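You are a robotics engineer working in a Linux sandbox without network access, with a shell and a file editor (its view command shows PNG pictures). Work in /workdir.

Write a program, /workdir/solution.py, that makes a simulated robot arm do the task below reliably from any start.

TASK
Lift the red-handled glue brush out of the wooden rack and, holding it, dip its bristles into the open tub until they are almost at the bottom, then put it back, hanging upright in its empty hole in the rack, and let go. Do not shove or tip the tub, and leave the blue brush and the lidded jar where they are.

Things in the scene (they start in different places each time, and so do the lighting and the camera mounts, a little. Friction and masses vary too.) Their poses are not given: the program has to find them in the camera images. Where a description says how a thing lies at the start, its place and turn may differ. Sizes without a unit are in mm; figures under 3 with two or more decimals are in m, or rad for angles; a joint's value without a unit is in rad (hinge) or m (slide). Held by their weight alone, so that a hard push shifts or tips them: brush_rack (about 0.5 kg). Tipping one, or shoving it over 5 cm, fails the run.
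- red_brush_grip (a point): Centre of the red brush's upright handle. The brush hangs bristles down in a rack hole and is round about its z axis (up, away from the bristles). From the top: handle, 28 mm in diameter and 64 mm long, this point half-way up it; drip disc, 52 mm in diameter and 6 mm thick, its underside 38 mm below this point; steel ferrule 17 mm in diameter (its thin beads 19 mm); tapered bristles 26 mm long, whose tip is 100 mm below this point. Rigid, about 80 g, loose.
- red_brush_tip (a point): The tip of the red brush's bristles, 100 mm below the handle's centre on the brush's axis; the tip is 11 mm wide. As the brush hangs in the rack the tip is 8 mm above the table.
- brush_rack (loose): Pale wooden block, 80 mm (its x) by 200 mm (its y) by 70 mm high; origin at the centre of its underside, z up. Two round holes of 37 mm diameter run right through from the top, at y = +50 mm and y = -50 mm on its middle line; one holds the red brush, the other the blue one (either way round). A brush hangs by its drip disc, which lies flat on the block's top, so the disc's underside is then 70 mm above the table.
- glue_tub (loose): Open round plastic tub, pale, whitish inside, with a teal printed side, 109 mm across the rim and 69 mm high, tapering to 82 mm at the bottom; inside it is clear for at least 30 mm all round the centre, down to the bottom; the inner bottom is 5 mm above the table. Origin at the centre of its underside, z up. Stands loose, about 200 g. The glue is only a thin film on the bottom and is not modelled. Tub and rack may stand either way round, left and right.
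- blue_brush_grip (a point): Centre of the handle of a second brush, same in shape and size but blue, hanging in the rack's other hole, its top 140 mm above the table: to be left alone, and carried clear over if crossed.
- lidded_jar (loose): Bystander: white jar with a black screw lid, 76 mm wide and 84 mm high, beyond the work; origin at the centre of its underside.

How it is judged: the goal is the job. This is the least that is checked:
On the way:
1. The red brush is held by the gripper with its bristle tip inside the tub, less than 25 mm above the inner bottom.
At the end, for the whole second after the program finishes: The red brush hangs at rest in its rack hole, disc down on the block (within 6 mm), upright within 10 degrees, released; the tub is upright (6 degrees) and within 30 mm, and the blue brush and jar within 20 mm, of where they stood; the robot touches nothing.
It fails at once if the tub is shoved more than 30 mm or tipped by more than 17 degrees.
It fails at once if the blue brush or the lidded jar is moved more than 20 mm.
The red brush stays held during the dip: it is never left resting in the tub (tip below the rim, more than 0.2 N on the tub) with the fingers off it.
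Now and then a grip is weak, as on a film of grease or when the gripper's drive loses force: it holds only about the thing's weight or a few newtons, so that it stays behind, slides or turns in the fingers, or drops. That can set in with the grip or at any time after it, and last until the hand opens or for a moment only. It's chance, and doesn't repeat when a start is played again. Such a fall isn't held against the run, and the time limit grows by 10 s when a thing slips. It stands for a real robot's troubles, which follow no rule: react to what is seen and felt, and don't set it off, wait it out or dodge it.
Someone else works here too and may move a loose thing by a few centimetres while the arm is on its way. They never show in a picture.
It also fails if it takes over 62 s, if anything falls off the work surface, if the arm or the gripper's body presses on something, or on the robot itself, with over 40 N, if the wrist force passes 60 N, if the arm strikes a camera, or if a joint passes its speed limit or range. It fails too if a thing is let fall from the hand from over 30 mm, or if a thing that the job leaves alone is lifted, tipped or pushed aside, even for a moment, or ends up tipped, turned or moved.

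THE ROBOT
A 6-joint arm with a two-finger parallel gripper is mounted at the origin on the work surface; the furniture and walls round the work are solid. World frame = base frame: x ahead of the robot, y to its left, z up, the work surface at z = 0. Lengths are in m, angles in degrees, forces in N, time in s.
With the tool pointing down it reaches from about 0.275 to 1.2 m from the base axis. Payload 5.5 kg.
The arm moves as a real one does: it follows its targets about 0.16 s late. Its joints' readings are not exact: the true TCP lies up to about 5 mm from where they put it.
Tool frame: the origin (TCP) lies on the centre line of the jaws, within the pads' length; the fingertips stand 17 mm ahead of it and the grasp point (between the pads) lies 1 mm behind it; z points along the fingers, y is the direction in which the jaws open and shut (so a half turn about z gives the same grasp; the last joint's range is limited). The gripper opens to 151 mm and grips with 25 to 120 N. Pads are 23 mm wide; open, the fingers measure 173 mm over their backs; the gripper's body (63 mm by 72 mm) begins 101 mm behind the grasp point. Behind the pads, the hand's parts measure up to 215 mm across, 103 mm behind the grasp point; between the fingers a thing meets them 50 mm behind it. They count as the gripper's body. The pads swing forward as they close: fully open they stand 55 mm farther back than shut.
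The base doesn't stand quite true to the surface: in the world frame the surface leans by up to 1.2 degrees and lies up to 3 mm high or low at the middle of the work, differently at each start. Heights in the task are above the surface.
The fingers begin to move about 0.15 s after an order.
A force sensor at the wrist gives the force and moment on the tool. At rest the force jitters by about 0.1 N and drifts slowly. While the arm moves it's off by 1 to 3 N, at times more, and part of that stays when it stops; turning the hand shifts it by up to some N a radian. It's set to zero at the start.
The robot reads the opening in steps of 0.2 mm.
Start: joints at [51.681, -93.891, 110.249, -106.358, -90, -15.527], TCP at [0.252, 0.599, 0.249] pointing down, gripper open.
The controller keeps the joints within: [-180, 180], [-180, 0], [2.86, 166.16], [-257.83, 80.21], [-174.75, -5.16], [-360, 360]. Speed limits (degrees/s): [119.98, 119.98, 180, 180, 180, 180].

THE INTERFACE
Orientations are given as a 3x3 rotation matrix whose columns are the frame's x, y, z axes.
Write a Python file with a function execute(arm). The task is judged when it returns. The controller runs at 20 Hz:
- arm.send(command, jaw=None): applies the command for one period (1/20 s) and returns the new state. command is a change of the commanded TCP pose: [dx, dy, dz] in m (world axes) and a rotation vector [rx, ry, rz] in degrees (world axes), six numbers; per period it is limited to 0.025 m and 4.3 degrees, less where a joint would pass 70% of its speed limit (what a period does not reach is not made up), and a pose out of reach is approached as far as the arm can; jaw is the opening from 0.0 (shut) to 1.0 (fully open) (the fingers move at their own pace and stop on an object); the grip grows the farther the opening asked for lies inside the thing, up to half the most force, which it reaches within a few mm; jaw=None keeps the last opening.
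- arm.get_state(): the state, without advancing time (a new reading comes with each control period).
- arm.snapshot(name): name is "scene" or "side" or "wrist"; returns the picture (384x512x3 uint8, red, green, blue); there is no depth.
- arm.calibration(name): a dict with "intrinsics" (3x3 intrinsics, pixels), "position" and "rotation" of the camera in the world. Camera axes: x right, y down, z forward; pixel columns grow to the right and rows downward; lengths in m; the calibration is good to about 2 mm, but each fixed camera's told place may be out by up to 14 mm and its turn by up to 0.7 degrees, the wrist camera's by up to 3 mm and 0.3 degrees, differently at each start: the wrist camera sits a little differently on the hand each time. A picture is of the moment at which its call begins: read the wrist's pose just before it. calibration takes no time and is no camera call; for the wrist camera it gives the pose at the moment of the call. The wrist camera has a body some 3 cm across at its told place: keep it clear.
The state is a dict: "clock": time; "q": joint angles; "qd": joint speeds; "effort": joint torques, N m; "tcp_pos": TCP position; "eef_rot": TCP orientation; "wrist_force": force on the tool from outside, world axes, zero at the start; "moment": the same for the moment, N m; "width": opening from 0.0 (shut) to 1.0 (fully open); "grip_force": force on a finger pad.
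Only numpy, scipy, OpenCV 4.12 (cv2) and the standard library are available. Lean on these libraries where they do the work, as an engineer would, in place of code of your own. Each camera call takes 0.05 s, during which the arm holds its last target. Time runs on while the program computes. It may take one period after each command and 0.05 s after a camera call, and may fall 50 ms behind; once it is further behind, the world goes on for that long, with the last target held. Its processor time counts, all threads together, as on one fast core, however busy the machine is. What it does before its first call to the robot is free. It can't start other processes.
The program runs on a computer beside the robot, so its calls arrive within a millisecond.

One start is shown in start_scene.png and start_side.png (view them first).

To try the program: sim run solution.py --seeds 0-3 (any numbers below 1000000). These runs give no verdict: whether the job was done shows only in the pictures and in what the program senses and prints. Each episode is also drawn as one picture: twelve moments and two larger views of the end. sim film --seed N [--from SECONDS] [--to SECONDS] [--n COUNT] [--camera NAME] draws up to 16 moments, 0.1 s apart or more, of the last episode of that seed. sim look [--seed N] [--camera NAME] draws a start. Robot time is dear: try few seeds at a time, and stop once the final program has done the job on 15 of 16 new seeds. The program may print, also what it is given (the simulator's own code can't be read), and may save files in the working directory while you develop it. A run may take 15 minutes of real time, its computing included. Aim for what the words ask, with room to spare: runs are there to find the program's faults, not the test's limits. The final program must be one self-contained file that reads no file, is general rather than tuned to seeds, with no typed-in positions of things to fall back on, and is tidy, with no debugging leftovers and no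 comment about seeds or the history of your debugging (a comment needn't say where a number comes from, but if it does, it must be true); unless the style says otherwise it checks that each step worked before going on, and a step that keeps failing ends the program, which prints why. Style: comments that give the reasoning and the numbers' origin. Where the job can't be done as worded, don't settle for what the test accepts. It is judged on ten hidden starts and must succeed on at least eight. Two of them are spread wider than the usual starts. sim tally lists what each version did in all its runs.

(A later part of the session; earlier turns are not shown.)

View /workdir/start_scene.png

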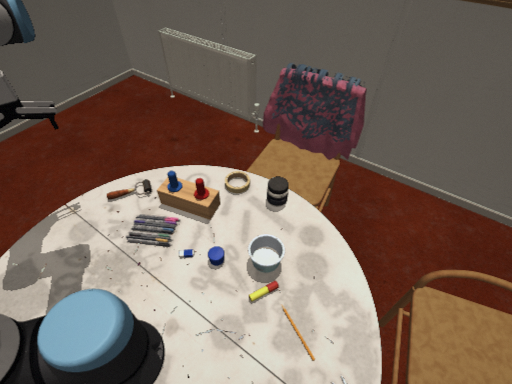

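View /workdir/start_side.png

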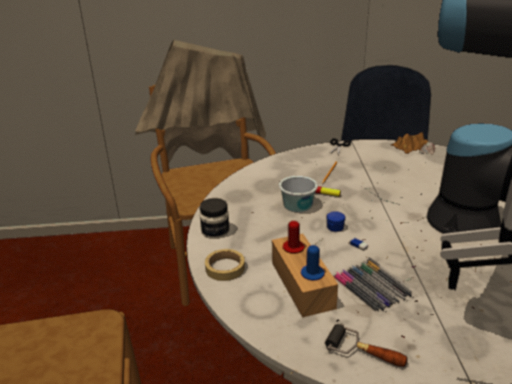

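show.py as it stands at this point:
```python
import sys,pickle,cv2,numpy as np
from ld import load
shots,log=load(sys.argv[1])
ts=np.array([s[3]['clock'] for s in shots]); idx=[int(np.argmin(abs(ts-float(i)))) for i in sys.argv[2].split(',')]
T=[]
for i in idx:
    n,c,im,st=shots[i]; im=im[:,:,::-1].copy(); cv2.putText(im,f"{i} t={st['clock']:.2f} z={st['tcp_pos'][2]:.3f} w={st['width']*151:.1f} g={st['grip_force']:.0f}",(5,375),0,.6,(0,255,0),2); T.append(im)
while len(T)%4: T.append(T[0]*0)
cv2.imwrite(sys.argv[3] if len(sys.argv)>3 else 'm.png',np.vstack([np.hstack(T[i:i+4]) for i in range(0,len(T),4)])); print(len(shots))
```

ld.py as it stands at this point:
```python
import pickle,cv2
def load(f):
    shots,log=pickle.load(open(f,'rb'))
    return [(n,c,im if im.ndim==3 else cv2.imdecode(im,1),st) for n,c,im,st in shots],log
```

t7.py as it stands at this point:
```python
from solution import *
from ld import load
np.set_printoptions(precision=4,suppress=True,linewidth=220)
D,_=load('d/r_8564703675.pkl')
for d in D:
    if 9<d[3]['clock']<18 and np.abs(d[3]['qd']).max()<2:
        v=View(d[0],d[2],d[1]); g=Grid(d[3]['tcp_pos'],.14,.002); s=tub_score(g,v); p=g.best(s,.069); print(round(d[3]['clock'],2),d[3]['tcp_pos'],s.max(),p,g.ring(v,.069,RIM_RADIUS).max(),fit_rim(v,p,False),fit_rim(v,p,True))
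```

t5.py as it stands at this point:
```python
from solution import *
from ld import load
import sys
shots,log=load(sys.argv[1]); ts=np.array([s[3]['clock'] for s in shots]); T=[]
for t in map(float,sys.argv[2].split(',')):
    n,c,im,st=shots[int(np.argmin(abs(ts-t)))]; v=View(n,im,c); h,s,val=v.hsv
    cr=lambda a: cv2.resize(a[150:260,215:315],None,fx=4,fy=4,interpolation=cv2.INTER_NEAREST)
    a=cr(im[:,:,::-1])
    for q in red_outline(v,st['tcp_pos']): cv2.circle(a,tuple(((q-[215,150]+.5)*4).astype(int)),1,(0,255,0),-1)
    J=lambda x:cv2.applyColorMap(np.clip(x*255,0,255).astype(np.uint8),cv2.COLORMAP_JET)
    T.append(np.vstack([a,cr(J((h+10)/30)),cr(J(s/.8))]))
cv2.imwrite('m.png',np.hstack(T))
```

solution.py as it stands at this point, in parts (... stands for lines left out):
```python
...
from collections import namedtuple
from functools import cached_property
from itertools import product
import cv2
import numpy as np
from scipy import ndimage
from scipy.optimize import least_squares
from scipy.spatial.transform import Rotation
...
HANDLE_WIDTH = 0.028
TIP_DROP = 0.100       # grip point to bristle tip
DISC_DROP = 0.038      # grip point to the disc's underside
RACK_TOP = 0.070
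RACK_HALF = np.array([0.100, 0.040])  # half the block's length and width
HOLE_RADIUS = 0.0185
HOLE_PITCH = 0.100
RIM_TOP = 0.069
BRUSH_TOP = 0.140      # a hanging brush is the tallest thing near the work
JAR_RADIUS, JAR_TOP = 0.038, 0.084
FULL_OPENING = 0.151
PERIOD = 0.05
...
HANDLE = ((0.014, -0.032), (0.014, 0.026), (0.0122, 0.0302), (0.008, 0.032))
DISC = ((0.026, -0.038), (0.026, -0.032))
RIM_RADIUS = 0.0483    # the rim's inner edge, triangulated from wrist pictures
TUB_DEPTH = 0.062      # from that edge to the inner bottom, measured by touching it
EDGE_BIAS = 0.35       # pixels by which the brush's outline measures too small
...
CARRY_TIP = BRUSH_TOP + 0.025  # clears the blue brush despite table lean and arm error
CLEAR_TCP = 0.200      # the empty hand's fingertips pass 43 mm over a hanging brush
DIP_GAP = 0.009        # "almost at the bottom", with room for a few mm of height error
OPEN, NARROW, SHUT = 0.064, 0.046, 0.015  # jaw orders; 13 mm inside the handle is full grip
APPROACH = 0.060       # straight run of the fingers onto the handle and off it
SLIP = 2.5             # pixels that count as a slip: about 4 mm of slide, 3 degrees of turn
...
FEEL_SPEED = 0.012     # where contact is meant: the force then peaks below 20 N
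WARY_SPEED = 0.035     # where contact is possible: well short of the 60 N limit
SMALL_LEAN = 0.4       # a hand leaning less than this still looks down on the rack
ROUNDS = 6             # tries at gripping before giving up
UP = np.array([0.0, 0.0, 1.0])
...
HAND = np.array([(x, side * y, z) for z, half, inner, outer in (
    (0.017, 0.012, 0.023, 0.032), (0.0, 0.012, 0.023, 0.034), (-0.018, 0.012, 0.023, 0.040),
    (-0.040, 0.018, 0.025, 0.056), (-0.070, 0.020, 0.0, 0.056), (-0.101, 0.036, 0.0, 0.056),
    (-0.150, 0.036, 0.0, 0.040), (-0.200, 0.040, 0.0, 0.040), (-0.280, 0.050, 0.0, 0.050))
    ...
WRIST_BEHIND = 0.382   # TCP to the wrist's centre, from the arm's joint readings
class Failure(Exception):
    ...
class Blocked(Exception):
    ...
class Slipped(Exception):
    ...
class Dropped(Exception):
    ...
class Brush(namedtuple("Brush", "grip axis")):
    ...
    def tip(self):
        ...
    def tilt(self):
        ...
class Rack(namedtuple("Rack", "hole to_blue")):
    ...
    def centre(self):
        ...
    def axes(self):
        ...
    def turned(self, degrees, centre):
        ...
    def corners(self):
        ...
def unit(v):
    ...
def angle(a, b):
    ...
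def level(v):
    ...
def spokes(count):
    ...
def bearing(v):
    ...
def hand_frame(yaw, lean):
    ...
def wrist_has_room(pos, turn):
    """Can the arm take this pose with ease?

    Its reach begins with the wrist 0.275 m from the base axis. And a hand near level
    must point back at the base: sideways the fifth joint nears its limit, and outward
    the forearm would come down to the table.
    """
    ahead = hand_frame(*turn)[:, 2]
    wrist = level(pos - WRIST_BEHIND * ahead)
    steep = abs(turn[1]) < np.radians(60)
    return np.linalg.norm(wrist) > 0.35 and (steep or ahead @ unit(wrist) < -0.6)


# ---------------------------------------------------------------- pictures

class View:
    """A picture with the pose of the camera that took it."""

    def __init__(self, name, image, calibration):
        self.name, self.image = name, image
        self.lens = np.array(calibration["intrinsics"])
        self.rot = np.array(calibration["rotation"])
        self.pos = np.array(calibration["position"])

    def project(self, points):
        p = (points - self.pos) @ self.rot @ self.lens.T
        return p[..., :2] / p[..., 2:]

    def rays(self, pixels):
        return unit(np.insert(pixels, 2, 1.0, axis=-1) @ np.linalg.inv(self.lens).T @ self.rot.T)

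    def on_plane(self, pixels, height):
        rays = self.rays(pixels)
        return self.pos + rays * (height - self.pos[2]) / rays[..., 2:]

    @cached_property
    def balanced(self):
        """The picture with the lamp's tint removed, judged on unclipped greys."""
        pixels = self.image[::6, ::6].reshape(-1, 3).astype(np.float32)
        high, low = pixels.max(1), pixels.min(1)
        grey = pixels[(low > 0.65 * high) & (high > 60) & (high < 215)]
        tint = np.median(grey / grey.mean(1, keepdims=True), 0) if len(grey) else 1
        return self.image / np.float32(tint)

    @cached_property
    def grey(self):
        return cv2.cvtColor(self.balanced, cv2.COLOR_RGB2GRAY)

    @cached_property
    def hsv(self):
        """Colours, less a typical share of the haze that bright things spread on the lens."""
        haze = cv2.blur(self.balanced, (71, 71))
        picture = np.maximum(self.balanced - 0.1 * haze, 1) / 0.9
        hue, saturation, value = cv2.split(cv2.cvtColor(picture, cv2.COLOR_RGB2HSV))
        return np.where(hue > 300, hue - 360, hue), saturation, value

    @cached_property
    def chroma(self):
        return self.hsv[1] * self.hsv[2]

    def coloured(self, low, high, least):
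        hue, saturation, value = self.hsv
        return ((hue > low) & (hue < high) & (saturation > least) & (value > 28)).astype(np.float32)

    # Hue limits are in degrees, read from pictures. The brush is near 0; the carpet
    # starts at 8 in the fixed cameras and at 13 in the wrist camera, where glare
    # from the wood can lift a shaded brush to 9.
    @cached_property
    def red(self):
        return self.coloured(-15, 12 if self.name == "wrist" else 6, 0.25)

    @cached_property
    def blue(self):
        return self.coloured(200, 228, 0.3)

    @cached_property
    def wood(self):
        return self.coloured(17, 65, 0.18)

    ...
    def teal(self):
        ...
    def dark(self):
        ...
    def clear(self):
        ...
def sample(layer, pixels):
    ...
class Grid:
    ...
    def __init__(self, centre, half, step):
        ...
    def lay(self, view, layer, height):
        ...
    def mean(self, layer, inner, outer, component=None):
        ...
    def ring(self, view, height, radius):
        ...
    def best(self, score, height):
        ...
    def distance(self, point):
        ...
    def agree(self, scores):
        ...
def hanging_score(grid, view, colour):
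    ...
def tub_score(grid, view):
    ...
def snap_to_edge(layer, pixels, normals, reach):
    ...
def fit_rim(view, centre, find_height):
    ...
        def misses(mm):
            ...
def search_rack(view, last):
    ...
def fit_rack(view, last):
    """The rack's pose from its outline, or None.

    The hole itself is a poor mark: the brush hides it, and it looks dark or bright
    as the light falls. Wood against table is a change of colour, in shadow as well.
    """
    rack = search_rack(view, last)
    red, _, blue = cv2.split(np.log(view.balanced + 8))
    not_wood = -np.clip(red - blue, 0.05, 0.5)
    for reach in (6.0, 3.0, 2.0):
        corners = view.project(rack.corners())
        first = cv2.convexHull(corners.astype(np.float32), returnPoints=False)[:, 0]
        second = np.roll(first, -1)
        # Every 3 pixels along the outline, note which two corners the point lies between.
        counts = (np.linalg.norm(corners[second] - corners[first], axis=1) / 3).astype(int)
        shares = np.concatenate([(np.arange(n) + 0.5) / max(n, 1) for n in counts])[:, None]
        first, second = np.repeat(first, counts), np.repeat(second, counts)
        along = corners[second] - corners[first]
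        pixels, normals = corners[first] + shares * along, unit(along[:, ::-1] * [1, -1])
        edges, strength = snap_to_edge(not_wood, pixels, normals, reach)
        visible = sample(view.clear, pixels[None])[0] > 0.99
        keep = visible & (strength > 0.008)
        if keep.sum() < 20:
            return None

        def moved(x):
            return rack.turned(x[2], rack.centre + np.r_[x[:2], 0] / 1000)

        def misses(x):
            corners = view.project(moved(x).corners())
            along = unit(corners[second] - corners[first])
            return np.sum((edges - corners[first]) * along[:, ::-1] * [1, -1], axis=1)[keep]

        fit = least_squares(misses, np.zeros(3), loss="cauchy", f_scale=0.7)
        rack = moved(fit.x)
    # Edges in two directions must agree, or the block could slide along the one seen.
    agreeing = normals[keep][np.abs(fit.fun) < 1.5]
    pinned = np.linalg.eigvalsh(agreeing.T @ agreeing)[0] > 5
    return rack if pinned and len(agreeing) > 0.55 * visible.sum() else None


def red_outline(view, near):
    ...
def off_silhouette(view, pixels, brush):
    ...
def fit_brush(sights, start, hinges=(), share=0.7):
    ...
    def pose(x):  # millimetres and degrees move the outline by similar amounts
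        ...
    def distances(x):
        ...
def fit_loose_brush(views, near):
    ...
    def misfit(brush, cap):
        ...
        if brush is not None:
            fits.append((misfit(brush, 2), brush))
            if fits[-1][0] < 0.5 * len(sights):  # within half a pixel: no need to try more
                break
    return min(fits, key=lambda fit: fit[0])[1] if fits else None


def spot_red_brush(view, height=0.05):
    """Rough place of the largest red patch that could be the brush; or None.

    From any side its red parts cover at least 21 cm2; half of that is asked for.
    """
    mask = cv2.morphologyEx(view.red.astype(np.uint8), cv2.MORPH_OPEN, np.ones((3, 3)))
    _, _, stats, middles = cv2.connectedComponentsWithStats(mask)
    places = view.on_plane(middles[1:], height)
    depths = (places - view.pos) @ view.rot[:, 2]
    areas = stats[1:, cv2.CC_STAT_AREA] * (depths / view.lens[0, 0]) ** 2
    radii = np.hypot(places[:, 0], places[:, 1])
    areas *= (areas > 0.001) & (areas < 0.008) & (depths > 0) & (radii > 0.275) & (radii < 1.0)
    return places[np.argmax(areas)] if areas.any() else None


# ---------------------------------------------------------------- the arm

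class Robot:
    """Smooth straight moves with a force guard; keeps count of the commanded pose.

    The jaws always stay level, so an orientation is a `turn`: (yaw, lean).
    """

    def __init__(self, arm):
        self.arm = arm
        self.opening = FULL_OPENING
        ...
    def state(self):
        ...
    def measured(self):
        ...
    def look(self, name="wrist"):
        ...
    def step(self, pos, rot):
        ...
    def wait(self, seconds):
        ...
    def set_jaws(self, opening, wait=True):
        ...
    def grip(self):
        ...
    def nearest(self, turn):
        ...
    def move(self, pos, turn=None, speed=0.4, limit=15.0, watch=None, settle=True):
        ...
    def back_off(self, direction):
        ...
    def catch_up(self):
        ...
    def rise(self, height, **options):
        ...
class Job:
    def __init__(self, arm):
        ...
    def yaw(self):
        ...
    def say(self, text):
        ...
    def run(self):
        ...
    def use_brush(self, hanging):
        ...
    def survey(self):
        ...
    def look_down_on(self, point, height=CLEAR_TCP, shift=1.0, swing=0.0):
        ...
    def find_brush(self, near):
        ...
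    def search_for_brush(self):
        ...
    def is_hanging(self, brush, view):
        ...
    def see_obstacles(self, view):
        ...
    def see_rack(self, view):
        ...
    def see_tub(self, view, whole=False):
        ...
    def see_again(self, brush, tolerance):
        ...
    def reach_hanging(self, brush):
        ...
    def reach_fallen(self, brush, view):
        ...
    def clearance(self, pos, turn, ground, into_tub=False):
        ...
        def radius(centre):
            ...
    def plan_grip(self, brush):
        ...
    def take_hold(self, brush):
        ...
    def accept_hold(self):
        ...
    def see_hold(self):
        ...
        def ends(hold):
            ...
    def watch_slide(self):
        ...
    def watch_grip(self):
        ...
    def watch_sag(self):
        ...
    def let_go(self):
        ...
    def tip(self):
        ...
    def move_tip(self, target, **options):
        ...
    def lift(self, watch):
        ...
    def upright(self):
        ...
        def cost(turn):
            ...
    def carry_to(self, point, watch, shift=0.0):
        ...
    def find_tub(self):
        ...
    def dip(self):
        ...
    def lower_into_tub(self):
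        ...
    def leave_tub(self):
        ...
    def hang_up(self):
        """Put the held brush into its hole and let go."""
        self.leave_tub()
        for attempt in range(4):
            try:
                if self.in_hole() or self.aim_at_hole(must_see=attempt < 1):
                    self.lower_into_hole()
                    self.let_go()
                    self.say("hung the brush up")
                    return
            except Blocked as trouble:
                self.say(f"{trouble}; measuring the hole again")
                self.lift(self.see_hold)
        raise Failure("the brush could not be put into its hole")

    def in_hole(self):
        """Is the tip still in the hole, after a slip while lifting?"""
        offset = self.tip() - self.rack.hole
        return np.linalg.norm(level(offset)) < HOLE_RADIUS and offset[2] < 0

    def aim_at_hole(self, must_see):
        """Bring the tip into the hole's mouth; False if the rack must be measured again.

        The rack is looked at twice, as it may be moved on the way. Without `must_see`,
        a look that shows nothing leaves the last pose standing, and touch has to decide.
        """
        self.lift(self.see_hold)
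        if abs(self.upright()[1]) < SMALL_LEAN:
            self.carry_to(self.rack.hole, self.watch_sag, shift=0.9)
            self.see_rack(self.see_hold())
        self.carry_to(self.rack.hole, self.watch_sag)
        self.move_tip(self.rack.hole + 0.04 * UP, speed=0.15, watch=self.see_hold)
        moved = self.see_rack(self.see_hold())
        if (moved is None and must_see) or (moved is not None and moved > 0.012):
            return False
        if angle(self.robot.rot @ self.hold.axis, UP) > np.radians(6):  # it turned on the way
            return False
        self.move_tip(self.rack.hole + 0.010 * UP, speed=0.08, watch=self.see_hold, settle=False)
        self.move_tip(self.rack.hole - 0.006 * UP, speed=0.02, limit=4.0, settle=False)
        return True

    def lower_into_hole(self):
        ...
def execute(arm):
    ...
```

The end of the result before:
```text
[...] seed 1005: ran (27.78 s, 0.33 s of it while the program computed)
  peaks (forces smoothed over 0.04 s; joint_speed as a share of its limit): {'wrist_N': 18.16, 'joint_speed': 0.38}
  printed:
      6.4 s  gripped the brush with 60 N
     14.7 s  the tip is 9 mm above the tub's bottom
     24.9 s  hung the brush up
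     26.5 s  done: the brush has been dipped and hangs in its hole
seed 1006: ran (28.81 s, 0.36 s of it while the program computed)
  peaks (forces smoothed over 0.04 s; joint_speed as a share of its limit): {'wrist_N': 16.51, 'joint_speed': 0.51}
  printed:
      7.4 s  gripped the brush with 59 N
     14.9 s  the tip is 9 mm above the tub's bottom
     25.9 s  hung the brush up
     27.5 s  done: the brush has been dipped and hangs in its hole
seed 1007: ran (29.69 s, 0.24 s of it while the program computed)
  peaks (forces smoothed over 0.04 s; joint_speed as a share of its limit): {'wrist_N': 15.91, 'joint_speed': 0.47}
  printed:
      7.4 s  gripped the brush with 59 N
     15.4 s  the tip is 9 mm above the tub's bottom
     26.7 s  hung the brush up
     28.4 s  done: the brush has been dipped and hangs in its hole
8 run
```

```bash
cd /workdir; sim run solution.py --seeds 1008-1015; ls pics | grep _10[01]
```

```text
seed 1008: ran (27.37 s, 0.27 s of it while the program computed)
  peaks (forces smoothed over 0.04 s; joint_speed as a share of its limit): {'wrist_N': 15.49, 'joint_speed': 0.48}
  printed:
      7.1 s  gripped the brush with 59 N
     14.2 s  the tip is 9 mm above the tub's bottom
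     24.4 s  hung the brush up
     26.1 s  done: the brush has been dipped and hangs in its hole
seed 1009: ran (27.52 s, 0.17 s of it while the program computed)
  peaks (forces smoothed over 0.04 s; joint_speed as a share of its limit): {'wrist_N': 19.52, 'joint_speed': 0.47}
  printed:
      6.7 s  gripped the brush with 59 N
     14.5 s  the tip is 9 mm above the tub's bottom
     24.5 s  hung the brush up
     26.2 s  done: the brush has been dipped and hangs in its hole
seed 1010: ran (28.07 s, 0.28 s of it while the program computed)
  peaks (forces smoothed over 0.04 s; joint_speed as a share of its limit): {'wrist_N': 14.77, 'joint_speed': 0.45}
  printed:
      7.0 s  gripped the brush with 59 N
     14.4 s  the tip is 9 mm above the tub's bottom
     25.0 s  hung the brush up
     26.8 s  done: the brush has been dipped and hangs in its hole
seed 1011: ran (17.89 s, 1.29 s of it while the program computed)
  peaks (forces smoothed over 0.04 s; joint_speed as a share of its limit): {'wrist_N': 2.89, 'joint_speed': 0.56}
  printed:
    stopping: the red brush could not be located
seed 1012: ran (28.08 s, 0.18 s of it while the program computed)
  peaks (forces smoothed over 0.04 s; joint_speed as a share of its limit): {'wrist_N': 17.39, 'joint_speed': 0.4}
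  printed:
      6.5 s  gripped the brush with 60 N
     14.8 s  the tip is 9 mm above the tub's bottom
     25.2 s  hung the brush up
     26.8 s  done: the brush has been dipped and hangs in its hole
seed 1013: ran (28.74 s, 0.19 s of it while the program computed)
  peaks (forces smoothed over 0.04 s; joint_speed as a share of its limit): {'wrist_N': 16.81, 'joint_speed': 0.39}
  printed:
      6.4 s  gripped the brush with 59 N
     15.0 s  the tip is 9 mm above the tub's bottom
     25.8 s  hung the brush up
     27.4 s  done: the brush has been dipped and hangs in its hole
seed 1014: ran (34.53 s, 0.28 s of it while the program computed)
  peaks (forces smoothed over 0.04 s; joint_speed as a share of its limit): {'wrist_N': 7.91, 'joint_speed': 0.44}
  printed:
      7.5 s  gripped the brush with 59 N
     15.8 s  the tip is 9 mm above the tub's bottom
    stopping: the brush could not be put into its hole
seed 1015: ran (30.57 s, 0.27 s of it while the program computed)
  peaks (forces smoothed over 0.04 s; joint_speed as a share of its limit): {'wrist_N': 16.57, 'joint_speed': 0.52}
  printed:
      7.5 s  gripped the brush with 59 N
     15.8 s  the tip is 9 mm above the tub's bottom
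     27.6 s  hung the brush up
     29.3 s  done: the brush has been dipped and hangs in its hole
seed 1008 drawn, picture: /workdir/pics/film_63_1008.png
seed 1009 drawn, picture: /workdir/pics/film_63_1009.png
seed 1010 drawn, picture: /workdir/pics/film_63_1010.png
seed 1011 drawn, picture: /workdir/pics/film_63_1011.png
seed 1012 drawn, picture: /workdir/pics/film_63_1012.png
seed 1013 drawn, picture: /workdir/pics/film_63_1013.png
seed 1014 drawn, picture: /workdir/pics/film_63_1014.png
seed 1015 drawn, picture: /workdir/pics/film_63_1015.png
8 run
film_55_1000.png
film_55_1001.png
film_55_1002.png
film_55_1003.png
film_55_1004.png
film_55_1005.png
film_55_1006.png
film_55_1007.png
film_63_1008.png
film_63_1009.png
film_63_1010.png
film_63_1011.png
film_63_1012.png
film_63_1013.png
film_63_1014.png
film_63_1015.png
```

```bash
cd /workdir; cat solution.py rec.py > t_rec.py; sim run t_rec.py --seeds 1011,1014 | tee o3; A=$(grep -o 'd/r_.*pkl' o3 | head -1); B=$(grep -o 'd/r_.*pkl' o3 | tail -1); python3 show.py $A 0,0.05,3,4,5,6.5,9,12 m.png; python3 show.py $B 3.5,4.5,20.5,22.3,24.3,26,30,34 m2.png
```

View /workdir/m.png

View /workdir/m2.png

```text
seed 1011: ran (18.22 s, 1.97 s of it while the program computed)
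  peaks (forces smoothed over 0.04 s; joint_speed as a share of its limit): {'wrist_N': 2.73, 'joint_speed': 0.56}
  printed:
    stopping: the red brush could not be located
    /workdir/d/r_957292427.pkl
seed 1014: ran (35.07 s, 0.82 s of it while the program computed)
  peaks (forces smoothed over 0.04 s; joint_speed as a share of its limit): {'wrist_N': 7.75, 'joint_speed': 0.44}
  printed:
      7.4 s  gripped the brush with 59 N
     15.7 s  the tip is 9 mm above the tub's bottom
    stopping: the brush could not be put into its hole
    /workdir/d/r_1162175603.pkl
seed 1011 drawn, picture: /workdir/pics/film_65_1011.png
seed 1014 drawn, picture: /workdir/pics/film_65_1014.png
2 run
13
259
```

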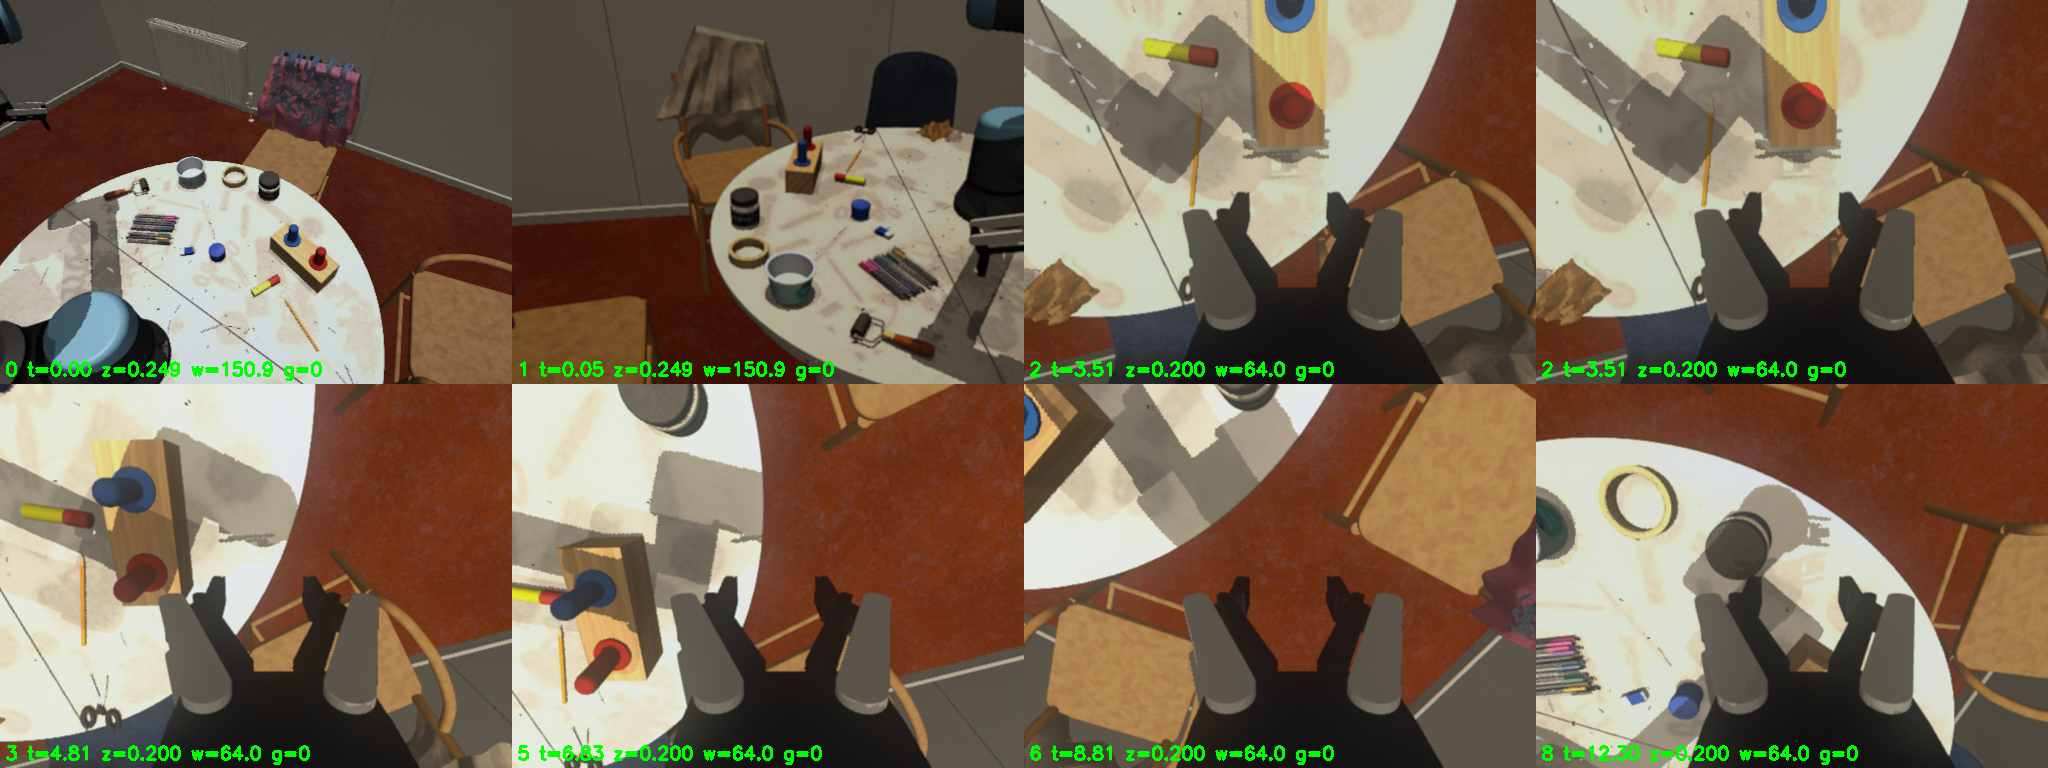

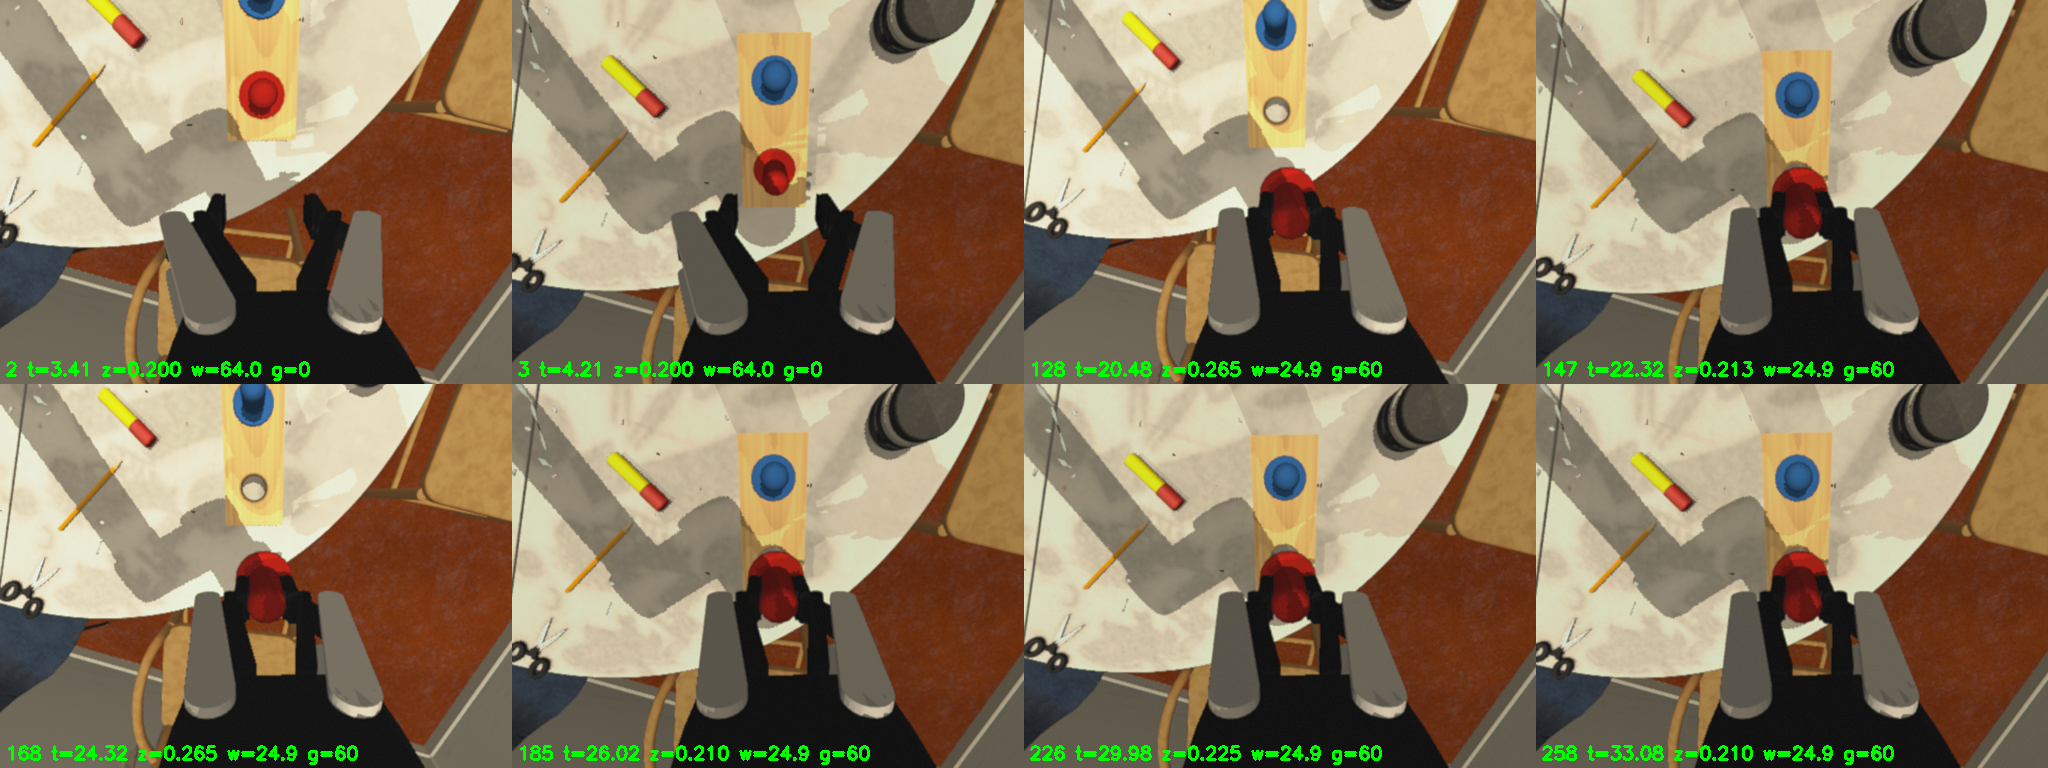

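```bash
cd /workdir; cat > t7.py <<'E'
from solution import *
from ld import load
np.set_printoptions(precision=4,suppress=True,linewidth=220)
D,log=load('d/r_1162175603.pkl'); g=[l[0] for l in log if l[0]['grip_force']>40][0]; x=g['eef_rot'][:,0]; r0=Rack(g['tcp_pos']-.038*UP,unit(level(x))); print(r0); T=[]
for t in (3.41,20.6,22.6,24.4,26.1):
    d=min(D,key=lambda d:abs(d[3]['clock']-t)); v=View(d[0],d[2],d[1]); s=search_rack(v,r0); r=fit_rack(v,r0); print(t,s,r)
    im=d[2][:,:,::-1].copy(); im2=cv2.cvtColor((v.wood*155+100*v.clear).astype(np.uint8),cv2.COLOR_GRAY2BGR)
    for k,c in ((s,(255,0,0)),(r,(0,255,0))):
        if k: cv2.polylines(im,[v.project(k.corners())[:4].astype(np.int32)],True,c)
    T.append(np.vstack([im[:250,60:460],im2[:250,60:460]]))
cv2.imwrite('m.png',np.hstack(T))
E
python3 t7.py
```

View /workdir/m.png

```text
Rack(hole=array([ 0.5478, -0.2263,  0.0703]), to_blue=array([-0.3251,  0.9457,  0.    ]))
3.41 Rack(hole=array([ 0.5488, -0.2283,  0.0703]), to_blue=array([-0.3251,  0.9457,  0.    ])) Rack(hole=array([ 0.5484, -0.2273,  0.0703]), to_blue=array([-0.3354,  0.9421,  0.    ]))
20.6 Rack(hole=array([ 0.5428, -0.2133,  0.0703]), to_blue=array([-0.3251,  0.9457,  0.    ])) Rack(hole=array([ 0.5423, -0.2105,  0.0703]), to_blue=array([-0.3357,  0.942 ,  0.    ]))
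22.6 Rack(hole=array([ 0.5488, -0.2283,  0.0703]), to_blue=array([-0.3251,  0.9457,  0.    ])) Rack(hole=array([ 0.5484, -0.227 ,  0.0703]), to_blue=array([-0.3349,  0.9423,  0.    ]))
24.4 Rack(hole=array([ 0.5428, -0.2133,  0.0703]), to_blue=array([-0.3251,  0.9457,  0.    ])) Rack(hole=array([ 0.5437, -0.214 ,  0.0703]), to_blue=array([-0.3357,  0.942 ,  0.    ]))
26.1 Rack(hole=array([ 0.5488, -0.2283,  0.0703]), to_blue=array([-0.3251,  0.9457,  0.    ])) Rack(hole=array([ 0.5484, -0.227 ,  0.0703]), to_blue=array([-0.3348,  0.9423,  0.    ]))
```

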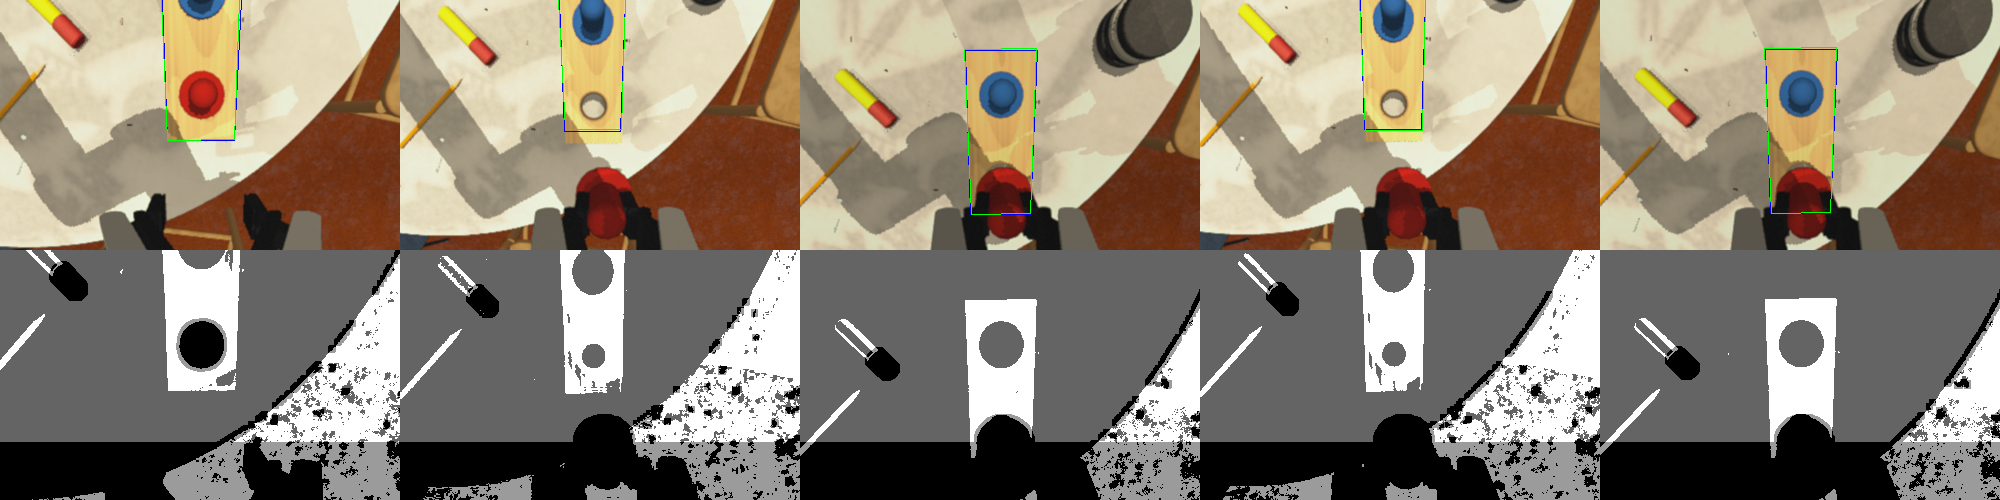

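```bash
cd /workdir; python3 - <<'E'
exec(open('ed.py').read())
rep('''    def wood(self):
        return self.coloured(17, 65, 0.18)''','''    def wood(self):
        """Orange, but toward yellow-green where bright light clips the red channel."""
        return self.coloured(17, 110, 0.18)''')
rep('''        keep = visible & (strength > 0.008)
''','''        inside, outside = sample(view.wood, np.array([edges - 2 * normals, edges + 3 * normals]))
        keep = visible & (strength > 0.008) & (inside > 0.5) & (outside < 0.5)
''')
cut("def spot_red_brush","# ---------------------------------------------------------------- the arm",'''def spot_red_brush(view, height=0.05):
    """Rough place of the largest red patch that could be the brush; or None.

    From any side its red parts cover at least 21 cm2; half of that is asked for. Haze
    makes patches of carpet pass for red, so patches are grown over the carpet's hues
    too: the brush then stays small and mostly red, and the carpet does not.
    """
    reddish = np.maximum(view.red, view.coloured(0, 19, 0.4)).astype(np.uint8)
    count, labels, stats, middles = cv2.connectedComponentsWithStats(
        cv2.morphologyEx(reddish, cv2.MORPH_OPEN, np.ones((3, 3))))
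    pixels = stats[1:, cv2.CC_STAT_AREA]
    pure = np.bincount(labels.ravel(), view.red.ravel(), count)[1:] > 0.65 * pixels
    places = view.on_plane(middles[1:], height)
    depths = (places - view.pos) @ view.rot[:, 2]
    areas = pixels * (depths / view.lens[0, 0]) ** 2
    in_reach = (depths > 0) & (np.hypot(*places.T[:2]) > 0.275) & (np.hypot(*places.T[:2]) < 1.0)
    areas *= pure & in_reach & (areas > 0.001) & (areas < 0.008)
    return places[np.argmax(areas)] if areas.any() else None


''')
cut("        for attempt in range(4):\n            try:\n                if self.in_hole()","                    self.lower_into_hole()",'''        # Two looks should agree. If they do not, one was fooled: try each on its own.
        for far, near in ((True, True), (False, True), (True, False), (True, True)):
            try:
                if self.in_hole() or self.aim_at_hole(far, near):
''')
cut("    def aim_at_hole","        if angle(self.robot.rot @",'''    def aim_at_hole(self, far, near):
        """Bring the tip into the hole's mouth; False if the rack must be measured again.

        The `far` look is from beside the hole, with the whole block in view. The `near`
        one is from just above it, in case the rack has been moved on the way. A single
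        look that shows nothing leaves the last pose standing, and touch has to decide.
        """
        self.lift(self.see_hold)
        if far and abs(self.upright()[1]) < SMALL_LEAN:
            self.carry_to(self.rack.hole, self.watch_sag, shift=0.9)
            self.see_rack(self.see_hold())
        self.carry_to(self.rack.hole, self.watch_sag)
        self.move_tip(self.rack.hole + 0.04 * UP, speed=0.15, watch=self.see_hold)
        if near:
            moved = self.see_rack(self.see_hold())
            if (moved is None and far) or (moved is not None and moved > 0.008):
                return False
''')
save()
E
cat > reg.py <<'E'
from solution import *
from ld import load
import glob,sys
from multiprocessing import Pool
np.set_printoptions(precision=1,suppress=True,linewidth=220)
class Fake:
    def __init__(s,D,m): s.D={}; [s.D.setdefault(d[0],d) for d in D]; s.st=s.D['scene'][3]; s.m=m
    def get_state(s): return s.st
    def calibration(s,n): return s.D[n][1]
    def snapshot(s,n): return s.m(s.D[n][2])
U=lambda a:np.clip(a,0,255).astype(np.uint8)
MODS={'raw':lambda im:im,'bright':lambda im:U(im*1.22),'dark':lambda im:U(im*0.65),'haze':lambda im:U(im*.88+.12*cv2.GaussianBlur(im,(0,0),25)),'cool':lambda im:U(im*[.9,1,1.12]),'warm':lambda im:U(im*[1.08,1,.88])}
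def one(f):
    D,log=load(f); out=[]; ref=None; W=[d for d in D if d[0]=='wrist']
    for name,m in MODS.items():
        V=lambda d:View(d[0],m(d[2]),d[1]); arm=Fake(D,m); bad=[]
        try: j=Job(arm)
        except Failure as e: out.append(f'{name}: {e}'); continue
        h0=j.rack.hole; t0=j.tub
        v=[V(d) for d in W[:2]]; sp=spot_red_brush(v[0],.108)
        if sp is None or np.linalg.norm((sp-h0)[:2])>.06: out.append(f'{name}: spot {sp} {h0}'); continue
        if len(W)<30: continue
        b=fit_loose_brush(v,sp)
        if b is None or not j.is_hanging(b,v[0]): out.append(f'{name}: nobrush'); continue
        if ref is None: ref=(b,fit_rack(v[1],j.rack) or j.rack,t0)
        if np.linalg.norm(b.grip-ref[0].grip)>.002: bad.append(f'brush {(b.grip-ref[0].grip)*1000}')
        if np.linalg.norm(t0-ref[2])>.03: bad.append('tubguess')
        still=[d for d in W if d[3]['grip_force']>40 and np.abs(d[3]['qd']).max()<1.5 and d[3]['tcp_pos'][2]>.18]
        still=[d for d,e in zip(still,still[1:]+[None]) if e is None or np.linalg.norm(d[3]['tcp_pos']-e[3]['tcp_pos'])>.01]
        for d in still:
            w=V(d); p=d[3]['tcp_pos']
            if np.linalg.norm((p-b.grip)[:2])<.09 and d[3]['clock']>15:
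                r=fit_rack(w,j.rack)
                if r is None: bad.append(f'rack None z{p[2]:.2f}')
                elif np.linalg.norm((r.hole-ref[1].hole)[:2])>.003: bad.append(f'rack {(r.hole-ref[1].hole)*1000} z{p[2]:.2f}')
            if p[2]>.25 and np.linalg.norm((w.pos-ref[2])[:2])<.015 and d[3]['clock']<15:
                j.tub=ref[2]
                if j.see_tub(w,True) is None: bad.append(f'tub None {tub_score(Grid(j.tub,.1,.002),w).max():.2f}')
        if bad: out.append(f'{name}: {bad}')
    return f[4:14],out
if __name__=='__main__':
    fs=[f for f in sorted(glob.glob('d/r_*')) if f[4:8] not in('4830','4892','4907','7886','8043','9510','7784','6092')]
    for r in Pool(4).imap(one,fs): print(*r)
E
python3 reg.py
```

```text
1162175603 []
5926686526 []
5929358440 ['warm: spot None [ 0.6 -0.2  0.1]']
5939562912 []
6051621089 []
6122317745 ["warm: ['tubguess']"]
6133320330 []
6164086303 []
8238982408 []
8251798725 []
8252398482 []
8272425033 []
8355585677 []
8376869928 []
8380966036 []
8392795868 []
8479782722 []
8505035657 []
8515522178 []
8564703675 []
9138415415 []
957292427. []
9699982025 ["warm: ['rack None z0.27']"]
```

```bash
cd /workdir; sed -i 's/low > 0.65 \* high/low > 0.55 * high/' solution.py; python3 reg.py; python3 - <<'E'
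from solution import *
from ld import load
import glob
for f in ['d/r_7886599948.pkl','d/r_8043719596.pkl','d/r_77840459.pkl']:
    D,_=load(f); k=[i for i,d in enumerate(D) if d[3]['tcp_pos'][2]>.31][0]
    V=[View(d[0],d[2],d[1]) for d in D[k:k+3]]; print([spot_red_brush(v) for v in V], fit_loose_brush(V[1:],spot_red_brush(V[1])))
E
```

```text
1162175603 []
5926686526 []
5929358440 []
5939562912 []
6051621089 []
6122317745 []
6133320330 []
6164086303 []
8238982408 []
8251798725 []
8252398482 []
8272425033 []
8355585677 []
8376869928 []
8380966036 []
8392795868 []
8479782722 []
8505035657 []
8515522178 []
8564703675 []
9138415415 []
957292427. []
9699982025 ["warm: ['rack None z0.27']"]
[array([ 0.59265817, -0.02854623,  0.05      ]), array([ 0.59650514, -0.02986695,  0.05      ]), array([ 0.59478475, -0.02251965,  0.05      ])] Brush(grip=array([ 0.59700682, -0.03814575,  0.01778045]), axis=array([-0.00794734, -0.98466617, -0.17426812]))
[array([0.49352092, 0.22541523, 0.05      ]), array([0.49324964, 0.22785519, 0.05      ]), array([0.49036172, 0.22029505, 0.05      ])] Brush(grip=array([0.49738503, 0.23459813, 0.07677855]), axis=array([0.36421229, 0.61406935, 0.70019158]))
[array([0.49763928, 0.22265678, 0.05      ]), array([0.4971003 , 0.22464884, 0.05      ]), array([0.4942434 , 0.21784838, 0.05      ])] Brush(grip=array([0.50241875, 0.23081094, 0.07687441]), axis=array([0.45273218, 0.55173155, 0.7004469 ]))
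```

```bash
cd /workdir; awk 'length>100{print FILENAME": "FNR}' solution.py; sim run solution.py --seeds 1011,1014 | grep -v drawn; sim run solution.py --seeds 2000-2007 | grep -v drawn
```

```text
seed 1011: ran (31.24 s, 0.24 s of it while the program computed)
  peaks (forces smoothed over 0.04 s; joint_speed as a share of its limit): {'wrist_N': 8.6, 'joint_speed': 0.56}
  printed:
      7.4 s  gripped the brush with 36 N
     16.1 s  the tip is 9 mm above the tub's bottom
     28.3 s  hung the brush up
     29.9 s  done: the brush has been dipped and hangs in its hole
seed 1014: ran (30.74 s, 0.39 s of it while the program computed)
  peaks (forces smoothed over 0.04 s; joint_speed as a share of its limit): {'wrist_N': 14.96, 'joint_speed': 0.44}
  printed:
      7.5 s  gripped the brush with 59 N
     15.9 s  the tip is 9 mm above the tub's bottom
     27.7 s  hung the brush up
     29.4 s  done: the brush has been dipped and hangs in its hole
2 run
seed 2000: stopped at 62.00 s: out of time (62.0 s, 0.65 s of it while the program computed)
  peaks (forces smoothed over 0.04 s; joint_speed as a share of its limit): {'wrist_N': 22.57, 'joint_speed': 0.46}
  printed:
      7.4 s  gripped the brush with 60 N
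      8.3 s  the brush moved 8 mm in the fingers; taking the brush to the rack
     16.5 s  hung the brush up
     21.0 s  gripped the brush with 60 N
     21.9 s  the brush moved 18 mm in the fingers; taking the brush to the rack
     30.1 s  hung the brush up
     34.6 s  gripped the brush with 60 N
     35.4 s  the brush moved 10 mm in the fingers; taking the brush to the rack
     43.7 s  hung the brush up
     48.4 s  gripped the brush with 60 N
     49.0 s  the brush moved 9 mm in the fingers; taking the brush to the rack
     57.5 s  hung the brush up
seed 2001: ran (28.01 s, 0.41 s of it while the program computed)
  peaks (forces smoothed over 0.04 s; joint_speed as a share of its limit): {'wrist_N': 16.67, 'joint_speed': 0.44}
  printed:
      7.3 s  gripped the brush with 60 N
     14.6 s  the tip is 9 mm above the tub's bottom
     25.1 s  hung the brush up
     26.7 s  done: the brush has been dipped and hangs in its hole
seed 2002: ran (28.71 s, 0.11 s of it while the program computed)
  peaks (forces smoothed over 0.04 s; joint_speed as a share of its limit): {'wrist_N': 15.93, 'joint_speed': 0.48}
  printed:
      7.2 s  gripped the brush with 60 N
     14.8 s  the tip is 9 mm above the tub's bottom
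     25.8 s  hung the brush up
     27.4 s  done: the brush has been dipped and hangs in its hole
seed 2003: ran (29.12 s, 0.28 s of it while the program computed)
  peaks (forces smoothed over 0.04 s; joint_speed as a share of its limit): {'wrist_N': 16.1, 'joint_speed': 0.41}
  printed:
      7.4 s  gripped the brush with 59 N
     15.0 s  the tip is 9 mm above the tub's bottom
     26.1 s  hung the brush up
     27.8 s  done: the brush has been dipped and hangs in its hole
seed 2004: ran (27.84 s, 0.19 s of it while the program computed)
  peaks (forces smoothed over 0.04 s; joint_speed as a share of its limit): {'wrist_N': 17.44, 'joint_speed': 0.45}
  printed:
      6.9 s  gripped the brush with 59 N
     14.2 s  the tip is 9 mm above the tub's bottom
     24.9 s  hung the brush up
     26.5 s  done: the brush has been dipped and hangs in its hole
seed 2005: ran (27.55 s, 0.25 s of it while the program computed)
  peaks (forces smoothed over 0.04 s; joint_speed as a share of its limit): {'wrist_N': 16.83, 'joint_speed': 0.4}
  printed:
      6.5 s  gripped the brush with 59 N
     14.3 s  the tip is 9 mm above the tub's bottom
     24.6 s  hung the brush up
     26.2 s  done: the brush has been dipped and hangs in its hole
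seed 2006: ran (29.19 s, 0.19 s of it while the program computed)
  peaks (forces smoothed over 0.04 s; joint_speed as a share of its limit): {'wrist_N': 16.44, 'joint_speed': 0.35}
  printed:
      6.2 s  gripped the brush with 59 N
     15.2 s  the tip is 9 mm above the tub's bottom
     26.2 s  hung the brush up
     27.9 s  done: the brush has been dipped and hangs in its hole
seed 2007: ran (30.8 s, 0.5 s of it while the program computed)
  peaks (forces smoothed over 0.04 s; joint_speed as a share of its limit): {'wrist_N': 16.05, 'joint_speed': 0.49}
  printed:
      7.2 s  gripped the brush with 59 N
     14.8 s  the tip is 9 mm above the tub's bottom
     27.7 s  hung the brush up
     29.5 s  done: the brush has been dipped and hangs in its hole
8 run
```

```bash
cd /workdir; sed 's/^ROUNDS = 6/ROUNDS = 1/' solution.py | cat - rec.py > t_rec.py; sim run t_rec.py --seeds 2000 | tee o3; A=$(grep -o 'd/r_.*pkl' o3 | head -1); echo $A > A; python3 t5.py $A 7.3,7.9,8.1,8.25,8.5
```

View /workdir/m.png

```text
seed 2000: ran (17.61 s, 0.46 s of it while the program computed)
  peaks (forces smoothed over 0.04 s; joint_speed as a share of its limit): {'wrist_N': 56.98, 'joint_speed': 0.46}
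  printed:
      7.2 s  gripped the brush with 60 N
      7.9 s  the brush moved 8 mm in the fingers; taking the brush to the rack
     16.1 s  hung the brush up
    stopping: the job was not finished in 1 tries
    /workdir/d/r_1870332151.pkl
seed 2000 drawn, picture: /workdir/pics/film_76_2000.png
1 run
```

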